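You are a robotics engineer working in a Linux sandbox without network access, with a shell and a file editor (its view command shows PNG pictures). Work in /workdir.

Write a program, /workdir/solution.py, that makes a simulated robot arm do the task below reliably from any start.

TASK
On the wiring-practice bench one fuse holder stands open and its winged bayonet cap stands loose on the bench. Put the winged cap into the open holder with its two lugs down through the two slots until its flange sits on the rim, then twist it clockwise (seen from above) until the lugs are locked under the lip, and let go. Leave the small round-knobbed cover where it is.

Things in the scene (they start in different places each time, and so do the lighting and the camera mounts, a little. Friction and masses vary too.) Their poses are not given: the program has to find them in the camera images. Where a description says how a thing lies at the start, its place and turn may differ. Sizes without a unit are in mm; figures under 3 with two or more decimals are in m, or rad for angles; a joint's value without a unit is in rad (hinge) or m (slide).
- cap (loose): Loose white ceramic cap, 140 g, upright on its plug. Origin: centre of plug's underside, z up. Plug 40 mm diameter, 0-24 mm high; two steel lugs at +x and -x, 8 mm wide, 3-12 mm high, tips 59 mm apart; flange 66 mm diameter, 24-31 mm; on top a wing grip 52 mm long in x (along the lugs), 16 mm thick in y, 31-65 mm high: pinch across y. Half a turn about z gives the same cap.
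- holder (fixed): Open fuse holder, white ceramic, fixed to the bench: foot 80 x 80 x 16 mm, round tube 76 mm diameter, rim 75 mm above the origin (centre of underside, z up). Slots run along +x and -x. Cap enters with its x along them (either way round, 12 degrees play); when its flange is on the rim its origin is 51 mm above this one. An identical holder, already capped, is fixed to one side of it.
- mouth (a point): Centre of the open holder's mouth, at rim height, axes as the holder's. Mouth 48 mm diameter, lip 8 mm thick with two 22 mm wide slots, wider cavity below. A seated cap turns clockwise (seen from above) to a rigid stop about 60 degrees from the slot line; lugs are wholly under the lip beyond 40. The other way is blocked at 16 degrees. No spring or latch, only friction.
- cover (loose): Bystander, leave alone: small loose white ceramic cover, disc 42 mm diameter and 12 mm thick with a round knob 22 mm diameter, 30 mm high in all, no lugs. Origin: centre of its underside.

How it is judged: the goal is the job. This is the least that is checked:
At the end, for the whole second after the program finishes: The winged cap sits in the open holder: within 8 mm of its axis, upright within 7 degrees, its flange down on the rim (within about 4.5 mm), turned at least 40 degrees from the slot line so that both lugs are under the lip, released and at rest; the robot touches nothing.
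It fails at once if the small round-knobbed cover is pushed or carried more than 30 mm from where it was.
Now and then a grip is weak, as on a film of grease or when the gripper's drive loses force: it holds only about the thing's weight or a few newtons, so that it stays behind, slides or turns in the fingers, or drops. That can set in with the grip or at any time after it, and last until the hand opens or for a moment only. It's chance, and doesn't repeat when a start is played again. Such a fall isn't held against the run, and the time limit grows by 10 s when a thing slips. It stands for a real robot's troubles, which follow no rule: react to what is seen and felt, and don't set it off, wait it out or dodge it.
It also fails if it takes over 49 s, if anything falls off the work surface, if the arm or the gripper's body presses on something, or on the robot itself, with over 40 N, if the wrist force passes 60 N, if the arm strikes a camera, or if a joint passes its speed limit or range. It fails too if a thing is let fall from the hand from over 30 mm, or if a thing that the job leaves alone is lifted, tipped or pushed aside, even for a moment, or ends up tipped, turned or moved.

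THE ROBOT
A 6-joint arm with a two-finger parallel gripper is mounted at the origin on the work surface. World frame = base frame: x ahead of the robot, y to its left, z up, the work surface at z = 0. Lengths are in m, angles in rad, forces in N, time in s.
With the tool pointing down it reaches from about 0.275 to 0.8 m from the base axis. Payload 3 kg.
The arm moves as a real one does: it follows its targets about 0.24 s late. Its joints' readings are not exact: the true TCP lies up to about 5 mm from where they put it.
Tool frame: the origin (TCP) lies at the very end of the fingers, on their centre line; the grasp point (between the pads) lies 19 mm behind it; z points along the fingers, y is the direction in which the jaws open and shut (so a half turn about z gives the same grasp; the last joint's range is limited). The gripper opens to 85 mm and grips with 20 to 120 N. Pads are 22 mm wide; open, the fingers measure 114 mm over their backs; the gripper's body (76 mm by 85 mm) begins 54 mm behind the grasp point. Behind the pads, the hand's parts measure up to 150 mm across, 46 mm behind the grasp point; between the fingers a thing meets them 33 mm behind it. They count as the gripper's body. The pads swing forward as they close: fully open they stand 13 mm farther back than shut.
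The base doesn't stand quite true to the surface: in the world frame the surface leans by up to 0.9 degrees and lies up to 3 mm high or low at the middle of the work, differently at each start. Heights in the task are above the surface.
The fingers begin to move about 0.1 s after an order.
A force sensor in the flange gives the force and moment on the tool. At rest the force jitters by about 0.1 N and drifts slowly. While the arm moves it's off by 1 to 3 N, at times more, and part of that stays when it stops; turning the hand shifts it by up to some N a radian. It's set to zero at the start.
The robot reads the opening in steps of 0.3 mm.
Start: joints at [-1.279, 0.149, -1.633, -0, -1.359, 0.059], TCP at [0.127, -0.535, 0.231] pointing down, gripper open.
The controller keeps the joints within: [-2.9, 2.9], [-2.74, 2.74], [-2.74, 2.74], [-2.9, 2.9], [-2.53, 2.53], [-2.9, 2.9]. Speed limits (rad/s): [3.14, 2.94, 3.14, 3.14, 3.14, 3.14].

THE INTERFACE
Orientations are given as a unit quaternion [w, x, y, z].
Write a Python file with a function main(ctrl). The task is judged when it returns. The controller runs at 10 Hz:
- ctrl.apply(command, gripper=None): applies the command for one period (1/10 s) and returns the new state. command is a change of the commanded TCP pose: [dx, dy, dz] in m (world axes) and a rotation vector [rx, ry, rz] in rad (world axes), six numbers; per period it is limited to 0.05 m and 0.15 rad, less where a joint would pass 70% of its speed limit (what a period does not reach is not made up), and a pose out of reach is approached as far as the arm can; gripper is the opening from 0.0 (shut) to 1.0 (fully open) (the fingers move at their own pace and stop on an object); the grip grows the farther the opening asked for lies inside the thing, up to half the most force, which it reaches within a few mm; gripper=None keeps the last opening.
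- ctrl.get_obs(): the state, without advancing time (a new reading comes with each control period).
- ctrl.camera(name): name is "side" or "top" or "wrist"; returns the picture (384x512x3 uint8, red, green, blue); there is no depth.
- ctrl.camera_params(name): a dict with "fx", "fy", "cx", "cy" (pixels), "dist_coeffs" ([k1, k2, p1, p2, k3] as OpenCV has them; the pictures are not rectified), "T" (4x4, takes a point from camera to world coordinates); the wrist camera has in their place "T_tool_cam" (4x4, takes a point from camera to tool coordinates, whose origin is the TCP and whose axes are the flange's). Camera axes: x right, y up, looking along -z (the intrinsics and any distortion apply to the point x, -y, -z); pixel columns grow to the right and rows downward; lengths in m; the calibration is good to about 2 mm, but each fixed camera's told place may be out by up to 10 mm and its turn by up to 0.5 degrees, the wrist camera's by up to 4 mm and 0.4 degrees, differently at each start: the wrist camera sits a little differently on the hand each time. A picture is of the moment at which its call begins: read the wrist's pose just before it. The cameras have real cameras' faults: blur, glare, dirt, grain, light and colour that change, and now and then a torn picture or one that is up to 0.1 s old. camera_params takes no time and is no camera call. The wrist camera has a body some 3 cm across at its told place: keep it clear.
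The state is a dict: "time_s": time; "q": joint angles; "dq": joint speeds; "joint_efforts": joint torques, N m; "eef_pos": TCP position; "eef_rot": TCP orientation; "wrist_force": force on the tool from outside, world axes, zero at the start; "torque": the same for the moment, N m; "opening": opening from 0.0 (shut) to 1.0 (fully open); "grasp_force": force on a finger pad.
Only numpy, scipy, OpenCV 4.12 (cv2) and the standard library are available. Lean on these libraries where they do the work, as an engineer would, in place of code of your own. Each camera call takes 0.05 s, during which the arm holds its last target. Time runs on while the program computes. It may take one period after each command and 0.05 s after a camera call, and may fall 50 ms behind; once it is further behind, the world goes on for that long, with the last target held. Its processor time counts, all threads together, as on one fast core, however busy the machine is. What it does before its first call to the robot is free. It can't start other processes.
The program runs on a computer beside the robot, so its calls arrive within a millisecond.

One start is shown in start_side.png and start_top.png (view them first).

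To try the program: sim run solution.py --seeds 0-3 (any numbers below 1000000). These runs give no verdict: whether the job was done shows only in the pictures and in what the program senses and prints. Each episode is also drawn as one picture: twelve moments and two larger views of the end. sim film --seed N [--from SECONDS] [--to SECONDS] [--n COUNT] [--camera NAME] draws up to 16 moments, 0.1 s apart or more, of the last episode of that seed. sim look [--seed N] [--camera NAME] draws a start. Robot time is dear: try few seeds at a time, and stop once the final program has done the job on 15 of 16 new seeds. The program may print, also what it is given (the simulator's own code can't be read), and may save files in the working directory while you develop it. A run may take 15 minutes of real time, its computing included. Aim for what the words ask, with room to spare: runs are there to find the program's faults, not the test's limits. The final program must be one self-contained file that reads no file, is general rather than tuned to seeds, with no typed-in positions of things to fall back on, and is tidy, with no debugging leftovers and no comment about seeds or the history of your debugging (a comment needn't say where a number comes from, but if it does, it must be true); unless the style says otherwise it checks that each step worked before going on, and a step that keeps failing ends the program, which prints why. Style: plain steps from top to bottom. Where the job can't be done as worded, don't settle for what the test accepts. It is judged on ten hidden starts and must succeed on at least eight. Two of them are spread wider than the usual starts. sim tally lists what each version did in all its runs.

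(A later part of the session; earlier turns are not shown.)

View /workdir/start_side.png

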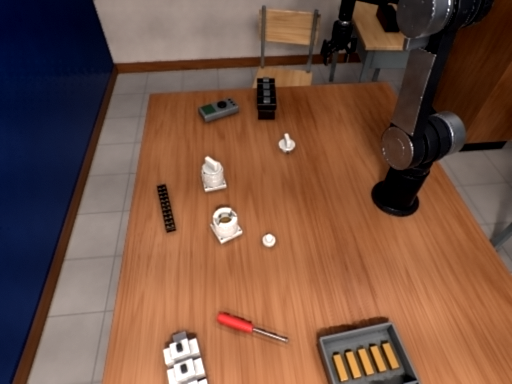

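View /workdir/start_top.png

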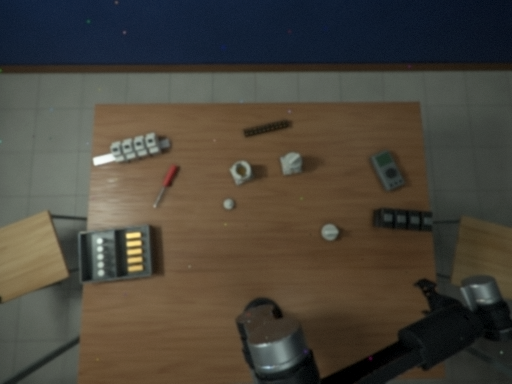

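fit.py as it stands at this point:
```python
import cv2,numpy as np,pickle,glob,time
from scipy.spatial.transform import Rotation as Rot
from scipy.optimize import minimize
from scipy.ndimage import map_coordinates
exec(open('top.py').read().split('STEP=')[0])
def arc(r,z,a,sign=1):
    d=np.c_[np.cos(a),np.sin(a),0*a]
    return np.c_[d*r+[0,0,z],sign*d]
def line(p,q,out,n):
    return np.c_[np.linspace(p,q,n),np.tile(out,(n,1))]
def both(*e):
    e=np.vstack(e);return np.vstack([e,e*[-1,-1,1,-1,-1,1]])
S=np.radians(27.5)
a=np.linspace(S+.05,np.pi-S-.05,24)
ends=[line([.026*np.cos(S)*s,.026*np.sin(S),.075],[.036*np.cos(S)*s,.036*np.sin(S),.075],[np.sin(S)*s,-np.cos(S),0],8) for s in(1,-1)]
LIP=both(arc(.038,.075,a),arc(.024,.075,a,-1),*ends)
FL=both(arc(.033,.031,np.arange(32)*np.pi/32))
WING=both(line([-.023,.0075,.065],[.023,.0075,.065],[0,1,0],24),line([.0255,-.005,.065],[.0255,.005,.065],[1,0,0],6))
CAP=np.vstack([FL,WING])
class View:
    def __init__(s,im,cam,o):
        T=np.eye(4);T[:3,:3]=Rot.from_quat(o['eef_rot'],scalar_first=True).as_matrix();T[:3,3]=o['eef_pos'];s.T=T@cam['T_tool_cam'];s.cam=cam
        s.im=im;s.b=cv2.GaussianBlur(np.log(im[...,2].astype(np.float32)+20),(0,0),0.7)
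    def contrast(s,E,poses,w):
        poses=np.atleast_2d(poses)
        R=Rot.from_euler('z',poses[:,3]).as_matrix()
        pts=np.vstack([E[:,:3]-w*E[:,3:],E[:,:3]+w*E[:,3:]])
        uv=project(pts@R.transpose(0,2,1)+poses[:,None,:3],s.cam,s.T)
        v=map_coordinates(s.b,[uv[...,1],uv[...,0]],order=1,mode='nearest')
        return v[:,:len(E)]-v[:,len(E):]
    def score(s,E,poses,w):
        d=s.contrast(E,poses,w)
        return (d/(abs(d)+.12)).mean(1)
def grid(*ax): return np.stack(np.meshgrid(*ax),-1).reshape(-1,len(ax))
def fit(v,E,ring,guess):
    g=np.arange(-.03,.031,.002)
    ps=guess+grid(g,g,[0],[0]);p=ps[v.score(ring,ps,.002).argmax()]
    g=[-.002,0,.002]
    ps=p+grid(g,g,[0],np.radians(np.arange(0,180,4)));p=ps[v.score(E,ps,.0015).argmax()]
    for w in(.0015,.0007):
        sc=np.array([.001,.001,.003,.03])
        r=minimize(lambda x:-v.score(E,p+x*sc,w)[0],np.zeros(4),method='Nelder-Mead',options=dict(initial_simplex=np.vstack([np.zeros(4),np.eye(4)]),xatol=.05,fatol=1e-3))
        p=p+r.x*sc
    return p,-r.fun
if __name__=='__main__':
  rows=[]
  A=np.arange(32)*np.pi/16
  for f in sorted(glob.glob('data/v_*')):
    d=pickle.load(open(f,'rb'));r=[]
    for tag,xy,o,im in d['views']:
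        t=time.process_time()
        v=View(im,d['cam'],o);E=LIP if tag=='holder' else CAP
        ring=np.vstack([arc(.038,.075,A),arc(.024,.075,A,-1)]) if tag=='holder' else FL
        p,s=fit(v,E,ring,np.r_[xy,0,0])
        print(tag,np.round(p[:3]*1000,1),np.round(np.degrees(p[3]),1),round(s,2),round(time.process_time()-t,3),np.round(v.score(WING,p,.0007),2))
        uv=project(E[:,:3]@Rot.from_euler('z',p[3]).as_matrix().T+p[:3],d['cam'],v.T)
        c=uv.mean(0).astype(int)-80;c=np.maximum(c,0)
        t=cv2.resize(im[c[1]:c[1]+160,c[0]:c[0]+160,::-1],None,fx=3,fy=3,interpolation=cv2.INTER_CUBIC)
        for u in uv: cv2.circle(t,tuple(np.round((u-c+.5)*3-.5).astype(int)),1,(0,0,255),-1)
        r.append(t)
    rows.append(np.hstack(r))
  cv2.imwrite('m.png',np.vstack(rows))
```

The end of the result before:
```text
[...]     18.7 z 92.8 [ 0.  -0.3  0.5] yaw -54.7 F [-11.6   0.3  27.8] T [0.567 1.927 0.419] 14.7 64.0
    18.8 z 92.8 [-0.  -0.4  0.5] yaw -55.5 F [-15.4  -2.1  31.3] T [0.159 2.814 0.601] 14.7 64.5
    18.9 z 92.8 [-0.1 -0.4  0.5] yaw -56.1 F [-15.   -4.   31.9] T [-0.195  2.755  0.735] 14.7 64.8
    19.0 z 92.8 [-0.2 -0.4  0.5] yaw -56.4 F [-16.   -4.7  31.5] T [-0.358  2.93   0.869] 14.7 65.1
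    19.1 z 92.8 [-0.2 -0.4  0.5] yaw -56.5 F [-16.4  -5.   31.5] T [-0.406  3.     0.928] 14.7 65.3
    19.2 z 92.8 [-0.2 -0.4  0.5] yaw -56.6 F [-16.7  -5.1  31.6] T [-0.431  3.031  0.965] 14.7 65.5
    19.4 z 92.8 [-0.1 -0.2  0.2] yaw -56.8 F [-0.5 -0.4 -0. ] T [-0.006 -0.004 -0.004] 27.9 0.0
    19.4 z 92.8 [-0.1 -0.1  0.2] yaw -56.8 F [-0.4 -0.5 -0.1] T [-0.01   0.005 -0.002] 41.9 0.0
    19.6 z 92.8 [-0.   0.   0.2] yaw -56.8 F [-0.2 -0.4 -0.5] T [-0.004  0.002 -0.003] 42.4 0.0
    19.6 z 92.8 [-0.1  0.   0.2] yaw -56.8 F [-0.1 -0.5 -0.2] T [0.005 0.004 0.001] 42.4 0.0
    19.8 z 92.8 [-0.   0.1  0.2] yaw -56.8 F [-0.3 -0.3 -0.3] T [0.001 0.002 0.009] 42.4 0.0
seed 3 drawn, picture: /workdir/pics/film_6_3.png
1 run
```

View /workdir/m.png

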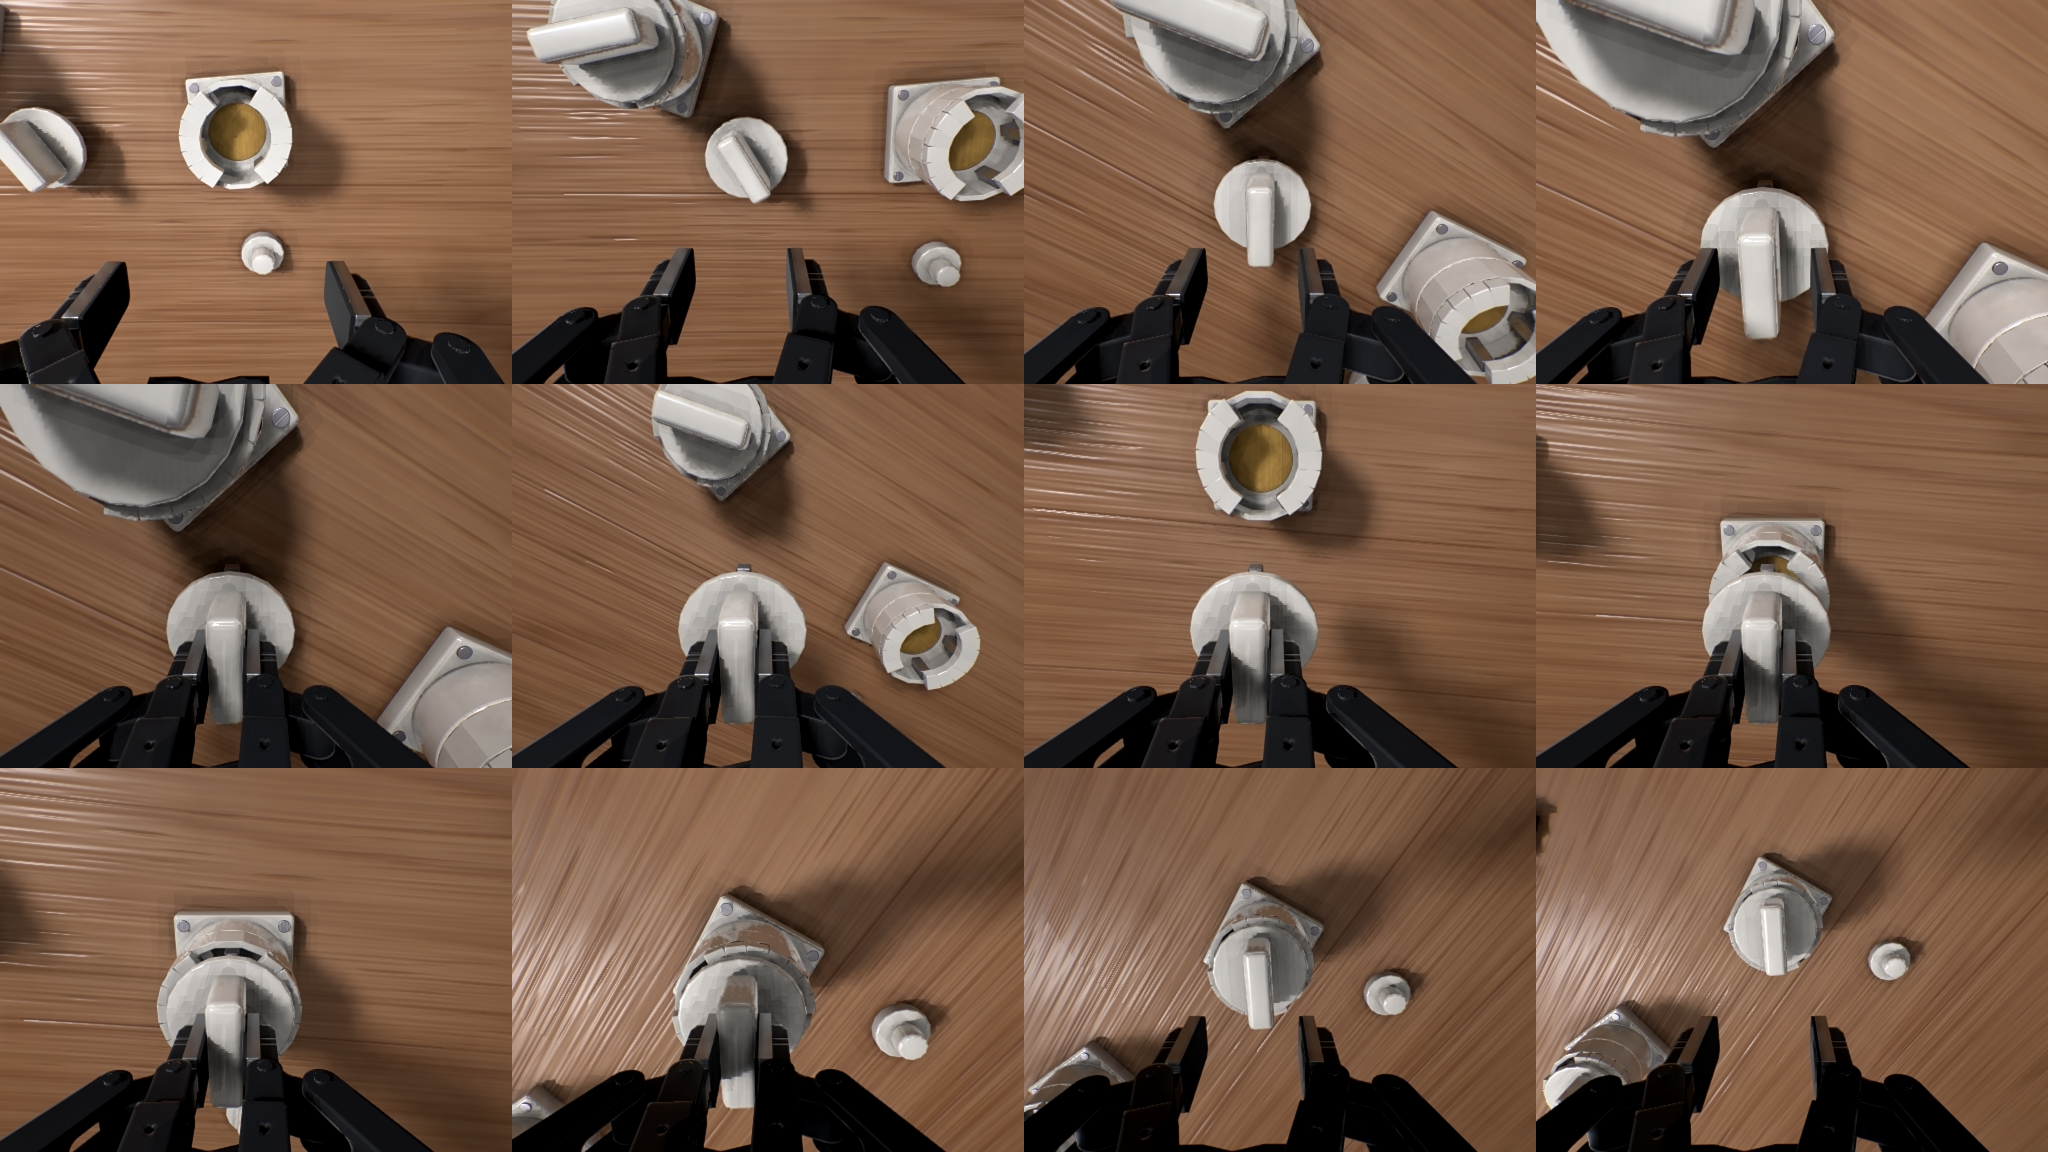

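```bash
cd /workdir; cat > solution.py <<'E'
"""Put the winged bayonet cap into the open fuse holder and twist it until it locks.

The top camera gives rough places, the wrist camera exact poses (by fitting the parts'
edges to its picture), and the force sensor finds the rim and the stop.

A pose is [x, y, z, yaw, pitch, roll] in the world. The hand's pose is that of the TCP,
with its angles taken so that pitch and roll are zero when the fingers point down.
"""
import cv2
import numpy as np
from scipy.ndimage import map_coordinates
from scipy.optimize import minimize
from scipy.spatial.transform import Rotation

X, Y, Z, YAW, PITCH, ROLL = range(6)

# Heights above the bench, m.
RIM = 0.075                     # the holder's rim
SEAT = 0.051                    # the underside of a seated cap
CLEAR = 0.128                   # above the capped holder, the tallest thing near the work
GRASP = 0.041                   # the fingertips on the wing, 10 mm above the flange

OPEN, SHUT = 0.5, 0.0           # gripper orders; half open keeps the hand narrow
WING_WIDTHS = (0.012, 0.020)    # openings that mean the wing is between the pads, m
LOCKED = np.radians(48)         # the lugs are wholly under the lip beyond 40 degrees
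TOUCH = 5.0                     # force that counts as contact, N
BUMP = 25.0                     # force that stops a free move, N
GOOD_FIT = 0.42                 # least edge score of a part that is really there
ATTEMPTS = 4


class StepFailed(Exception):
    """A step did not have the result it should."""


# ---------------------------------------------------------------- geometry

def offset(x=0.0, y=0.0, z=0.0, yaw=0.0, pitch=0.0, roll=0.0):
    return np.array([x, y, z, yaw, pitch, roll])


def rotation(pose):
    return Rotation.from_euler("ZYX", pose[..., 3:])


def matrix(pose):
    m = np.eye(4)
    m[:3, :3], m[:3, 3] = rotation(pose).as_matrix(), pose[:3]
    return m


def pose_of(m, near_yaw=0.0):
    pose = np.r_[m[:3, 3], Rotation.from_matrix(m[:3, :3]).as_euler("ZYX")]
    pose[YAW] = nearest(pose[YAW], near_yaw, 2 * np.pi)
    return pose


def nearest(angle, to, period=np.pi):
    """The angle, give or take whole periods, that lies nearest to another."""
    return to + (angle - to + period / 2) % period - period / 2


def bearing(pose):
    return np.arctan2(pose[Y], pose[X])


def apart(a, b):
    return np.linalg.norm(a[:2] - b[:2])


def grid(**axes):
    """All the pose offsets that combine the given values."""
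    values = [axes.get(name, [0.0]) for name in ("x", "y", "z", "yaw", "pitch", "roll")]
    return np.stack(np.meshgrid(*values), -1).reshape(-1, 6)


def project(points, lens, camera_to_world):
    """The pixels at which world points appear."""
    p = (points - camera_to_world[:3, 3]) @ camera_to_world[:3, :3]
    x, y = -p[..., 0] / p[..., 2], p[..., 1] / p[..., 2]
    k1, k2, p1, p2, k3 = lens["dist_coeffs"]
    r2 = x * x + y * y
    gain = 1 + r2 * (k1 + r2 * (k2 + r2 * k3))
    u = x * gain + 2 * p1 * x * y + p2 * (r2 + 2 * x * x)
    v = y * gain + 2 * p2 * x * y + p1 * (r2 + 2 * y * y)
    return np.stack([lens["fx"] * u + lens["cx"], lens["fy"] * v + lens["cy"]], -1)


# ---------------------------------------------------------------- the parts' edges
# Each row is a point on the outline of a bright upper face and the direction out of that face.

def arc(radius, z, first, last, count, out=1):
    angle = np.radians(np.linspace(first, last, count))
    radial = np.c_[np.cos(angle), np.sin(angle), np.zeros(count)]
    return np.c_[radius * radial + [0, 0, z], out * radial]


def line(start, end, out, count):
    return np.c_[np.linspace(start, end, count), np.tile(out, (count, 1))]


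def lip_end(side):
    """The radial end of a lip, beside a slot 22 mm wide at the mouth's 24 mm radius."""
    sin = 0.011 / 0.024
    cos = np.sqrt(1 - sin * sin)
    along, up = np.array([side * cos, sin, 0]), np.array([0, 0, RIM])
    return line(0.026 * along + up, 0.036 * along + up, [side * sin, -cos, 0], 8)


def with_half_turn(*edges):
    edges = np.vstack(edges)
    return np.vstack([edges, edges * [-1, -1, 1, -1, -1, 1]])


# The cap's edges are rounded, so its upper faces look a little smaller than their sizes.
FLANGE = arc(0.0326, 0.0305, 0, 352.5, 48)
WING = with_half_turn(line([-0.023, 0.0075, 0.065], [0.023, 0.0075, 0.065], [0, 1, 0], 24),
                      line([0.0255, -0.005, 0.065], [0.0255, 0.005, 0.065], [1, 0, 0], 8))
CAP = np.vstack([FLANGE, WING])
HELD_CAP = np.vstack([arc(0.0326, 0.0305, -105, 105, 48), WING])
MOUTH = np.vstack([arc(0.038, RIM, 0, 345, 24), arc(0.024, RIM, 0, 345, 24, out=-1)])
LIPS = with_half_turn(arc(0.038, RIM, 30, 150, 24), arc(0.024, RIM, 30, 150, 24, out=-1),
                      lip_end(1), lip_end(-1))


# ---------------------------------------------------------------- the arm

class Arm:
    """Moves the hand and keeps track of its commanded pose."""

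    def __init__(self, ctrl):
        self.ctrl = ctrl
        self.obs = ctrl.get_obs()
        self.target = offset()
        self.target = self.pose()
        self.holding = False

    def tool(self):
        """The measured tool frame."""
        m = np.eye(4)
        m[:3, :3] = Rotation.from_quat(self.obs["eef_rot"], scalar_first=True).as_matrix()
        m[:3, 3] = self.obs["eef_pos"]
        return m

    def pose(self):
        return pose_of(self.tool() @ np.diag([1, -1, -1, 1]), self.target[YAW])

    def force(self):
        return np.array(self.obs["wrist_force"])

    def width(self):
        return 0.085 * self.obs["opening"]

    def step(self, target, gripper=None):
        """One control period towards the target."""
        turn = rotation(target) * rotation(self.target).inv()
        self.obs = self.ctrl.apply(np.r_[target[:3] - self.target[:3], turn.as_rotvec()], gripper)
        self.target = target.copy()
        if self.holding and self.width() < WING_WIDTHS[0] / 2:
            self.holding = False
            raise StepFailed("the cap slipped out of the fingers")

    def wait(self, periods, gripper=None):
        for _ in range(periods):
            self.step(self.target, gripper)

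    def glide(self, goal, speed=0.45):
        """Command a smooth straight move, and back away if it meets something."""
        start, free = self.target, self.force()
        way = goal - start
        periods = 1.5 * max(np.linalg.norm(way[:3]) / (0.1 * speed), np.linalg.norm(way[3:]) / 0.14, 2)
        for s in np.linspace(0, 1, int(np.ceil(periods)) + 1)[1:]:
            before = self.pose()
            self.step(start + way * s * s * (3 - 2 * s))
            if np.linalg.norm(self.force() - free) > BUMP:
                self.step(before)
                self.wait(4)
                raise StepFailed("the hand met something on its way")

    def move(self, goal, speed=0.45):
        """Move to a pose and come to rest there."""
        for _ in range(3):
            self.glide(goal, speed)
            self.wait(3)
            for _ in range(10):
                before = self.pose()
                self.wait(1)
                change = self.pose() - before
                if np.linalg.norm(change[:3]) < 0.001 and np.linalg.norm(change[3:]) < 0.004:
                    break
            error = self.pose() - goal
            if np.linalg.norm(error[:3]) < 0.005 and np.linalg.norm(error[3:]) < 0.03:
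                return
            self.target = self.pose()       # the controller dropped part of the way
        raise StepFailed(f"the hand cannot reach {np.round(goal[:3], 3)}")

    def rise(self, z):
        """Go straight up to at least this height."""
        if self.target[Z] < z:
            self.glide(self.target + offset(z=z - self.target[Z]), 0.25)

    def lower_to_touch(self, expected, lowest):
        """Sink until something bears the load, slowest where it should. True if something does."""
        free = self.force()
        while self.pose()[Z] > lowest and self.target[Z] > lowest - 0.005:
            self.step(self.target - offset(z=0.001 if self.target[Z] > expected + 0.002 else 0.0005))
            if self.force()[Z] - free[Z] > TOUCH:
                self.step(self.target + offset(z=self.pose()[Z] + 0.0015 - self.target[Z]))
                self.wait(3)
                return True
        return False

    def let_go(self):
        self.holding = False
        self.wait(4, OPEN)


# ---------------------------------------------------------------- seeing

def picture(ctrl, name):
    """The median of three pictures, which removes a torn one and some grain."""
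    a, b, c = (ctrl.camera(name) for _ in range(3))
    return np.maximum(np.minimum(a, b), np.minimum(np.maximum(a, b), c))


def survey(ctrl):
    """The likeliest places of the open holder and of the loose cap, from the top camera."""
    image, lens = picture(ctrl, "top"), ctrl.camera_params("top")

    # Ceramic is both bluer in hue and brighter in blue than the wood around it.
    smooth = cv2.GaussianBlur(image, (0, 0), 0.7).astype(np.float32) + 4
    hue = np.clip(160 * smooth[..., 2] / smooth[..., 0], 0, 255).astype(np.uint8)
    wood_hue = cv2.medianBlur(hue, 51).astype(np.float32)
    blue = smooth[..., 2] / (cv2.medianBlur(image[..., 2].copy(), 51).astype(np.float32) + 4)
    white = np.clip((hue - wood_hue) / np.maximum(155 - wood_hue, 25), 0, 1) * np.clip((blue - 1) / 0.3, 0, 1)

    cell = 0.003
    xs, ys = np.meshgrid(np.arange(0.1, 0.9, cell), np.arange(-0.6, 0.6, cell))
    in_reach = (np.hypot(xs, ys) > 0.27) & (np.hypot(xs, ys) < 0.81)

    def ring(z, inner, outer):
        """How white a level ring is, around each place on the bench."""
        pixels = project(np.dstack([xs, ys, np.full_like(xs, z)]), lens, np.array(lens["T"]))
        plan = cv2.remap(white, pixels.astype(np.float32), None, cv2.INTER_LINEAR)
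        n = int(outer / cell) + 1
        radius = cell * np.hypot(*np.mgrid[-n:n + 1, -n:n + 1])
        kernel = ((radius >= inner) & (radius < outer)).astype(np.float32)
        return cv2.filter2D(plan, -1, kernel / kernel.sum())

    def best_places(score):
        score, places = np.where(in_reach, score, -np.inf), []
        for _ in range(3):
            i = np.unravel_index(score.argmax(), score.shape)
            places.append(offset(xs[i], ys[i]))
            score[np.hypot(xs - xs[i], ys - ys[i]) < 0.05] = -np.inf
        return places

    holder = ring(RIM, 0.026, 0.036) - ring(RIM, 0, 0.014) - ring(RIM, 0.06, 0.075)
    cap = np.minimum(ring(0.03, 0, 0.02), ring(0.03, 0.022, 0.031)) - 2 * ring(0.03, 0.038, 0.05)
    return best_places(holder), best_places(cap)


class WristView:
    """A wrist picture, taken at rest, to which the parts' edges are fitted."""

    def __init__(self, arm):
        arm.obs = arm.ctrl.get_obs()
        self.lens = arm.ctrl.camera_params("wrist")
        self.camera = arm.tool() @ np.array(self.lens["T_tool_cam"])
        blue = picture(arm.ctrl, "wrist")[..., 2].astype(np.float32)
        self.image = cv2.GaussianBlur(np.log(blue + 20), (0, 0), 0.7)

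    def score(self, edges, poses, reach):
        """For each pose, from -1 to 1: how much brighter it is just inside the edges than outside."""
        points = np.vstack([edges[:, :3] - reach * edges[:, 3:], edges[:, :3] + reach * edges[:, 3:]])
        world = points @ rotation(poses).as_matrix().transpose(0, 2, 1) + poses[:, None, :3]
        pixels = project(world, self.lens, self.camera)
        values = map_coordinates(self.image, [pixels[..., 1], pixels[..., 0]], order=1, mode="nearest")
        contrast = values[:, :len(edges)] - values[:, len(edges):]
        return np.mean(contrast / (np.abs(contrast) + 0.12), axis=1)

    def best(self, edges, poses, reach=0.0015):
        return poses[self.score(edges, poses, reach).argmax()]

    def refine(self, edges, pose, free):
        """The best pose near the given one, changing only the free coordinates, and its score."""
        steps = np.diag([0.001, 0.001, 0.002, 0.03, 0.03, 0.03])[free]
        simplex = np.vstack([np.zeros(len(free)), np.eye(len(free))])
        for reach in (0.0015, 0.0007):
            result = minimize(lambda k: -self.score(edges, (pose + k @ steps)[None], reach)[0], simplex[0],
                              method="Nelder-Mead",
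                              options={"initial_simplex": simplex, "xatol": 0.05, "fatol": 0.001})
            pose = pose + result.x @ steps
        return pose, -result.fun

    def find_upright(self, circles, edges, guess, within):
        """An upright part near the guess: its place from its circles, then its turn from all its edges."""
        span, nearby = np.arange(-within, within + 0.001, 0.002), [-0.002, 0, 0.002]
        pose = self.best(circles, guess + grid(x=span, y=span), 0.002)
        pose = self.best(edges, pose + grid(x=nearby, y=nearby, yaw=np.radians(np.arange(-90, 90, 4))))
        return self.refine(edges, pose, [X, Y, Z, YAW])


def look_at(arm, place, yaw, height, back):
    """Bring the hand above a place and a little behind it, and take a wrist view."""
    arm.rise(CLEAR)
    arm.move(offset(place[X] - back * np.cos(yaw), place[Y] - back * np.sin(yaw), place[Z] + height, yaw))
    return WristView(arm)


def measure_holder(arm, guess):
    """The open holder's pose, or None if it is not there.

    The hand is turned as it will be to insert, so that an error in the camera's told place
    is the same for the holder and for the held cap, and cancels.
    """
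    view = look_at(arm, guess, guess[YAW], 0.165, 0.065)
    holder, score = view.find_upright(MOUTH, LIPS, guess, 0.03)
    holder[YAW] = nearest(holder[YAW], bearing(holder) + 0.5)   # leaves the last joint room to twist
    return holder if score > GOOD_FIT and abs(holder[Z]) < 0.02 else None


def measure_grip(arm, cap):
    """The held cap's frame in the hand's frame, from a wrist view; cap is where it should be."""
    view = WristView(arm)
    along = np.arange(-0.012, 0.013, 0.002)
    shifts = grid(x=along, y=[-0.003, 0, 0.003], z=np.arange(-0.024, 0.013, 0.003),
                  pitch=np.radians([-16, -8, 0, 8, 16]))
    shifts[:, :3] = rotation(offset(yaw=cap[YAW])).apply(shifts[:, :3])
    cap, score = view.refine(HELD_CAP, view.best(HELD_CAP, cap + shifts), [X, Y, Z, PITCH])
    if score < GOOD_FIT:
        raise StepFailed("the cap is not seen squarely in the fingers")
    if abs(cap[PITCH]) < np.radians(4):                         # too little to tell from upright
        cap, _ = view.refine(HELD_CAP, cap - offset(pitch=cap[PITCH]), [X, Y, Z])
    return np.linalg.inv(matrix(arm.pose())) @ matrix(cap)


def held_cap(arm, grip):
    return pose_of(matrix(arm.pose()) @ grip, arm.target[YAW])


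def hand_for(cap, grip):
    """The hand's pose that puts the held cap at a pose."""
    return pose_of(matrix(cap) @ np.linalg.inv(grip), cap[YAW])


def in_holder(cap, holder):
    return apart(cap, holder) < 0.012 and abs(cap[Z] - holder[Z] - SEAT) < 0.009


def turned(cap, holder):
    """How far the lugs are clockwise of the slots."""
    return nearest(holder[YAW] - cap[YAW], np.radians(25))


# ---------------------------------------------------------------- the steps

def find_holder(arm, places):
    for place in places:
        holder = measure_holder(arm, place + offset(yaw=bearing(place)))
        if holder is not None:
            again = measure_holder(arm, holder)
            if again is not None and apart(again, holder) < 0.012:
                return again
    raise StepFailed("the open holder was not found")


def spot_cap(arm, holder, place, within):
    """The upright cap near a place, on the bench or in or on the open holder; None if not seen."""
    yaw = np.clip(arm.target[YAW], bearing(place) - 2, bearing(place) + 2)
    bench = offset(place[X], place[Y], holder[Z], yaw)
    near_holder = apart(place, holder) < within + 0.01
    view = look_at(arm, bench, yaw, 0.19 if near_holder or within > 0.03 else 0.15, 0.02)
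    fits = [view.find_upright(FLANGE, CAP, bench, within)]
    if near_holder:
        fits += [view.find_upright(FLANGE, CAP, holder + offset(z=z), 0.008) for z in (SEAT, RIM - 0.003)]
    fits = [(cap, score) for cap, score in fits
            if score > GOOD_FIT and (abs(cap[Z] - holder[Z]) < 0.015 or apart(cap, holder) < 0.02)]
    return max(fits, key=lambda fit: fit[1])[0] if fits else None


def find_cap(arm, holder, places, within=0.03):
    for place in places:
        cap = spot_cap(arm, holder, place, within)
        if cap is not None:
            return cap
    return None


def grasp(arm, cap, holder):
    """Pinch the wing. Returns the cap's frame in the hand's frame."""
    yaw = nearest(cap[YAW], np.clip(holder[YAW], bearing(cap) - 1, bearing(cap) + 1))
    view = look_at(arm, cap, yaw, 0.125, 0.0)
    cap, score = view.find_upright(FLANGE, CAP, cap, 0.01)
    cap[YAW] = nearest(cap[YAW], yaw)
    if score < GOOD_FIT or abs(cap[YAW] - yaw) > np.radians(15):
        raise StepFailed("two looks at the cap disagree")
    arm.move(cap + offset(z=GRASP), 0.15)
    arm.wait(4, SHUT)
    if not WING_WIDTHS[0] < arm.width() < WING_WIDTHS[1]:
        raise StepFailed(f"the fingers closed to {1000 * arm.width():.0f} mm, not on the wing")
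    arm.holding = True
    return np.linalg.inv(matrix(arm.pose())) @ matrix(cap)


def insert(arm, grip, holder):
    """Carry the cap over the mouth and lower it onto the rim. Returns the grip as last seen."""
    for attempt in range(2):
        arm.rise(hand_for(holder + offset(z=CLEAR), grip)[Z])
        if attempt > 0:
            again = measure_holder(arm, holder)
            holder[:] = holder if again is None else again
        arm.glide(hand_for(holder + offset(z=CLEAR), grip), 0.3)
        arm.move(hand_for(holder + offset(z=RIM + 0.03), grip), 0.15)
        grip = measure_grip(arm, held_cap(arm, grip))
        arm.move(hand_for(holder + offset(z=RIM + 0.005), grip), 0.08)
        seated = hand_for(holder + offset(z=SEAT), grip)[Z]
        touched = arm.lower_to_touch(seated, seated - 0.004)
        if touched and arm.pose()[Z] < seated + 0.004:
            return grip
        grip = measure_grip(arm, held_cap(arm, grip))           # it may have slid in the fingers
        if abs(held_cap(arm, grip)[Z] - holder[Z] - SEAT) < 0.004:
            return grip
        print("The cap did not go down to the rim.")
    raise StepFailed("the cap does not enter the holder")


def twist(arm, grip, holder):
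    """Turn the cap clockwise about its axis until the stop is felt, yielding to side and end loads."""
    cap = pose_of(matrix(arm.target) @ grip, arm.target[YAW])
    free, free_torque = arm.force(), arm.obs["torque"][Z]
    while turned(cap, holder) < np.radians(70):
        load = arm.force() - free
        if arm.obs["torque"][Z] - free_torque > 0.2 or np.linalg.norm(load) > BUMP:
            cap[YAW] = held_cap(arm, grip)[YAW] + 0.01
            arm.step(hand_for(cap, grip))
            break
        cap[:3] += 0.00005 * (load - np.clip(load, -TOUCH, TOUCH))
        cap[YAW] -= 0.05 if turned(cap, holder) < LOCKED else 0.015
        arm.step(hand_for(cap, grip))
    arm.wait(2)
    if turned(held_cap(arm, grip), holder) < LOCKED:
        raise StepFailed("the cap jammed before the stop")


def put_back(arm, grip, place):
    """Stand the held cap where it was taken from."""
    arm.rise(hand_for(offset(z=place[Z] + CLEAR), grip)[Z])
    place = place + offset(yaw=nearest(place[YAW], bearing(place)) - place[YAW])
    arm.glide(hand_for(place + offset(z=CLEAR), grip), 0.3)
    arm.move(hand_for(place + offset(z=0.022), grip), 0.2)
    standing = hand_for(place, grip)[Z]
    arm.lower_to_touch(standing, standing - 0.006)


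def do_job(ctrl):
    arm = Arm(ctrl)
    home = arm.target
    holder_places, cap_places = survey(ctrl)
    arm.wait(1, OPEN)
    holder = find_holder(arm, holder_places)
    cap = find_cap(arm, holder, cap_places)

    for _ in range(ATTEMPTS):
        if cap is None:
            raise StepFailed("no upright cap was found")
        try:
            grip = grasp(arm, cap, holder)
            if not in_holder(cap, holder):
                grip = insert(arm, grip, holder)
            twist(arm, grip, holder)
        except StepFailed as trouble:
            print(f"Trying again: {trouble}.")
            if arm.holding and not in_holder(held_cap(arm, grip), holder):
                put_back(arm, grip, cap)
        arm.let_go()

        cap = find_cap(arm, holder, [arm.pose()], 0.06)
        if cap is None:
            arm.move(home)
            cap = find_cap(arm, holder, survey(ctrl)[1])
        if cap is not None and in_holder(cap, holder) and turned(cap, holder) > LOCKED:
            print(f"Locked: the cap is seated, {np.degrees(turned(cap, holder)):.0f} degrees from the slots.")
            return
    raise StepFailed(f"the cap is not locked after {ATTEMPTS} attempts")


def main(ctrl):
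    try:
        do_job(ctrl)
    except StepFailed as trouble:
        print(f"Stopped: {trouble}.")
E
cat > off.py <<'E'
import pickle,glob,time,numpy as np,cv2
import solution as S
np.set_printoptions(precision=1,suppress=True)
class C:
    def __init__(s,o,im,cam): s.o,s.im,s.cam=o,im,cam
    def get_obs(s): return s.o
    def camera(s,n): return s.im
    def camera_params(s,n): return s.cam
def fmt(p): return np.r_[p[:3]*1000,np.degrees(p[3:])]
def tile(v,im,E,p,n=200):
    uv=S.project(S.rotation(p).apply(E[:,:3])+p[:3],v.lens,v.camera)
    c=np.clip(uv.mean(0).astype(int)-n//2,0,[512-n,384-n])
    t=cv2.resize(im[c[1]:c[1]+n,c[0]:c[0]+n,::-1],None,fx=2,fy=2,interpolation=cv2.INTER_CUBIC)
    for u in uv: cv2.circle(t,tuple(np.round((u-c+.5)*2-.5).astype(int)),1,(0,0,255),-1)
    return t
if __name__=='__main__':
  d=pickle.load(open(glob.glob('data/w_*')[0],'rb'));T=[]
  for tag,_,o,im in d['views'][4:]:
    arm=S.Arm(C(o,im,d['cam']));t=time.process_time();v=S.WristView(arm)
    if tag!='end':
        g=S.measure_grip(arm,arm.pose()-S.offset(z=.042));p=S.held_cap(arm,g)
        print(tag,fmt(S.pose_of(g)),v.score(S.HELD_CAP,p[None],.0007)*100,time.process_time()-t, fmt(v.refine(S.HELD_CAP,p,[0,1,2,4])[0]-p));T.append(tile(v,im,S.HELD_CAP,p))
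    else:
        h=np.r_[d['h'],0,0]
        for z in (0,.072,.051):
            p,s=v.find_upright(S.FLANGE,S.CAP,h+S.offset(z=z),.008 if z else .06);print(tag,z,fmt(p-h),s)
        T.append(tile(v,im,S.CAP,p))
  cv2.imwrite('m.png',np.vstack([np.hstack(T[:4]),np.hstack(T[4:8])]))
E
python3 off.py
```

View /workdir/m.png

```text
closed [  1.4  -0.6 -41.2   0.    0.1   0. ] [81.3] 0.16711239999999994 [ 1.3  0.7  0.   0.  -1.7  0. ]
held [  1.3  -0.5 -41.3   0.   -0.   -0. ] [75.9] 0.10868413899999996 [ 0.1  0.2 -0.4  0.  -0.5  0. ]
holder [  0.4  -0.2 -42.3   0.    0.    0. ] [72.4] 0.10157510199999997 [ 0.6  0.   0.1  0.  -0.7  0. ]
above [  0.2  -0.2 -42.2   0.    0.1   0. ] [71.3] 0.10626698899999987 [-0.2 -0.  -0.2  0.   0.1  0. ]
seated [ -0.4   0.2 -45.6   0.    0.1   0. ] [64.1] 0.1081283609999999 [ 1.   0.1  0.2  0.  -1.2  0. ]
turned [  0.7  -0.6 -41.9  -0.    0.   -0. ] [65.3] 0.10353312800000003 [-0.1  0.1  0.1  0.   0.2  0. ]
end 0 [ 9.4 35.4 -2.9 -7.1  0.   0. ] 0.2303178608417511
end 0.072 [  4.8 -11.3  75.9   6.1   0.    0. ] 0.31083938479423523
end 0.051 [ -0.8   0.4  46.8 -58.2   0.    0. ] 0.5322005152702332
end 0 [ 11.   25.7   4.2 -25.1   0.    0. ] 0.2185288816690445
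end 0.072 [ -1.2  -3.4  63.3 -56.    0.    0. ] 0.3996431827545166
end 0.051 [ -0.5  -0.3  47.8 -58.4   0.    0. ] 0.543648898601532
```

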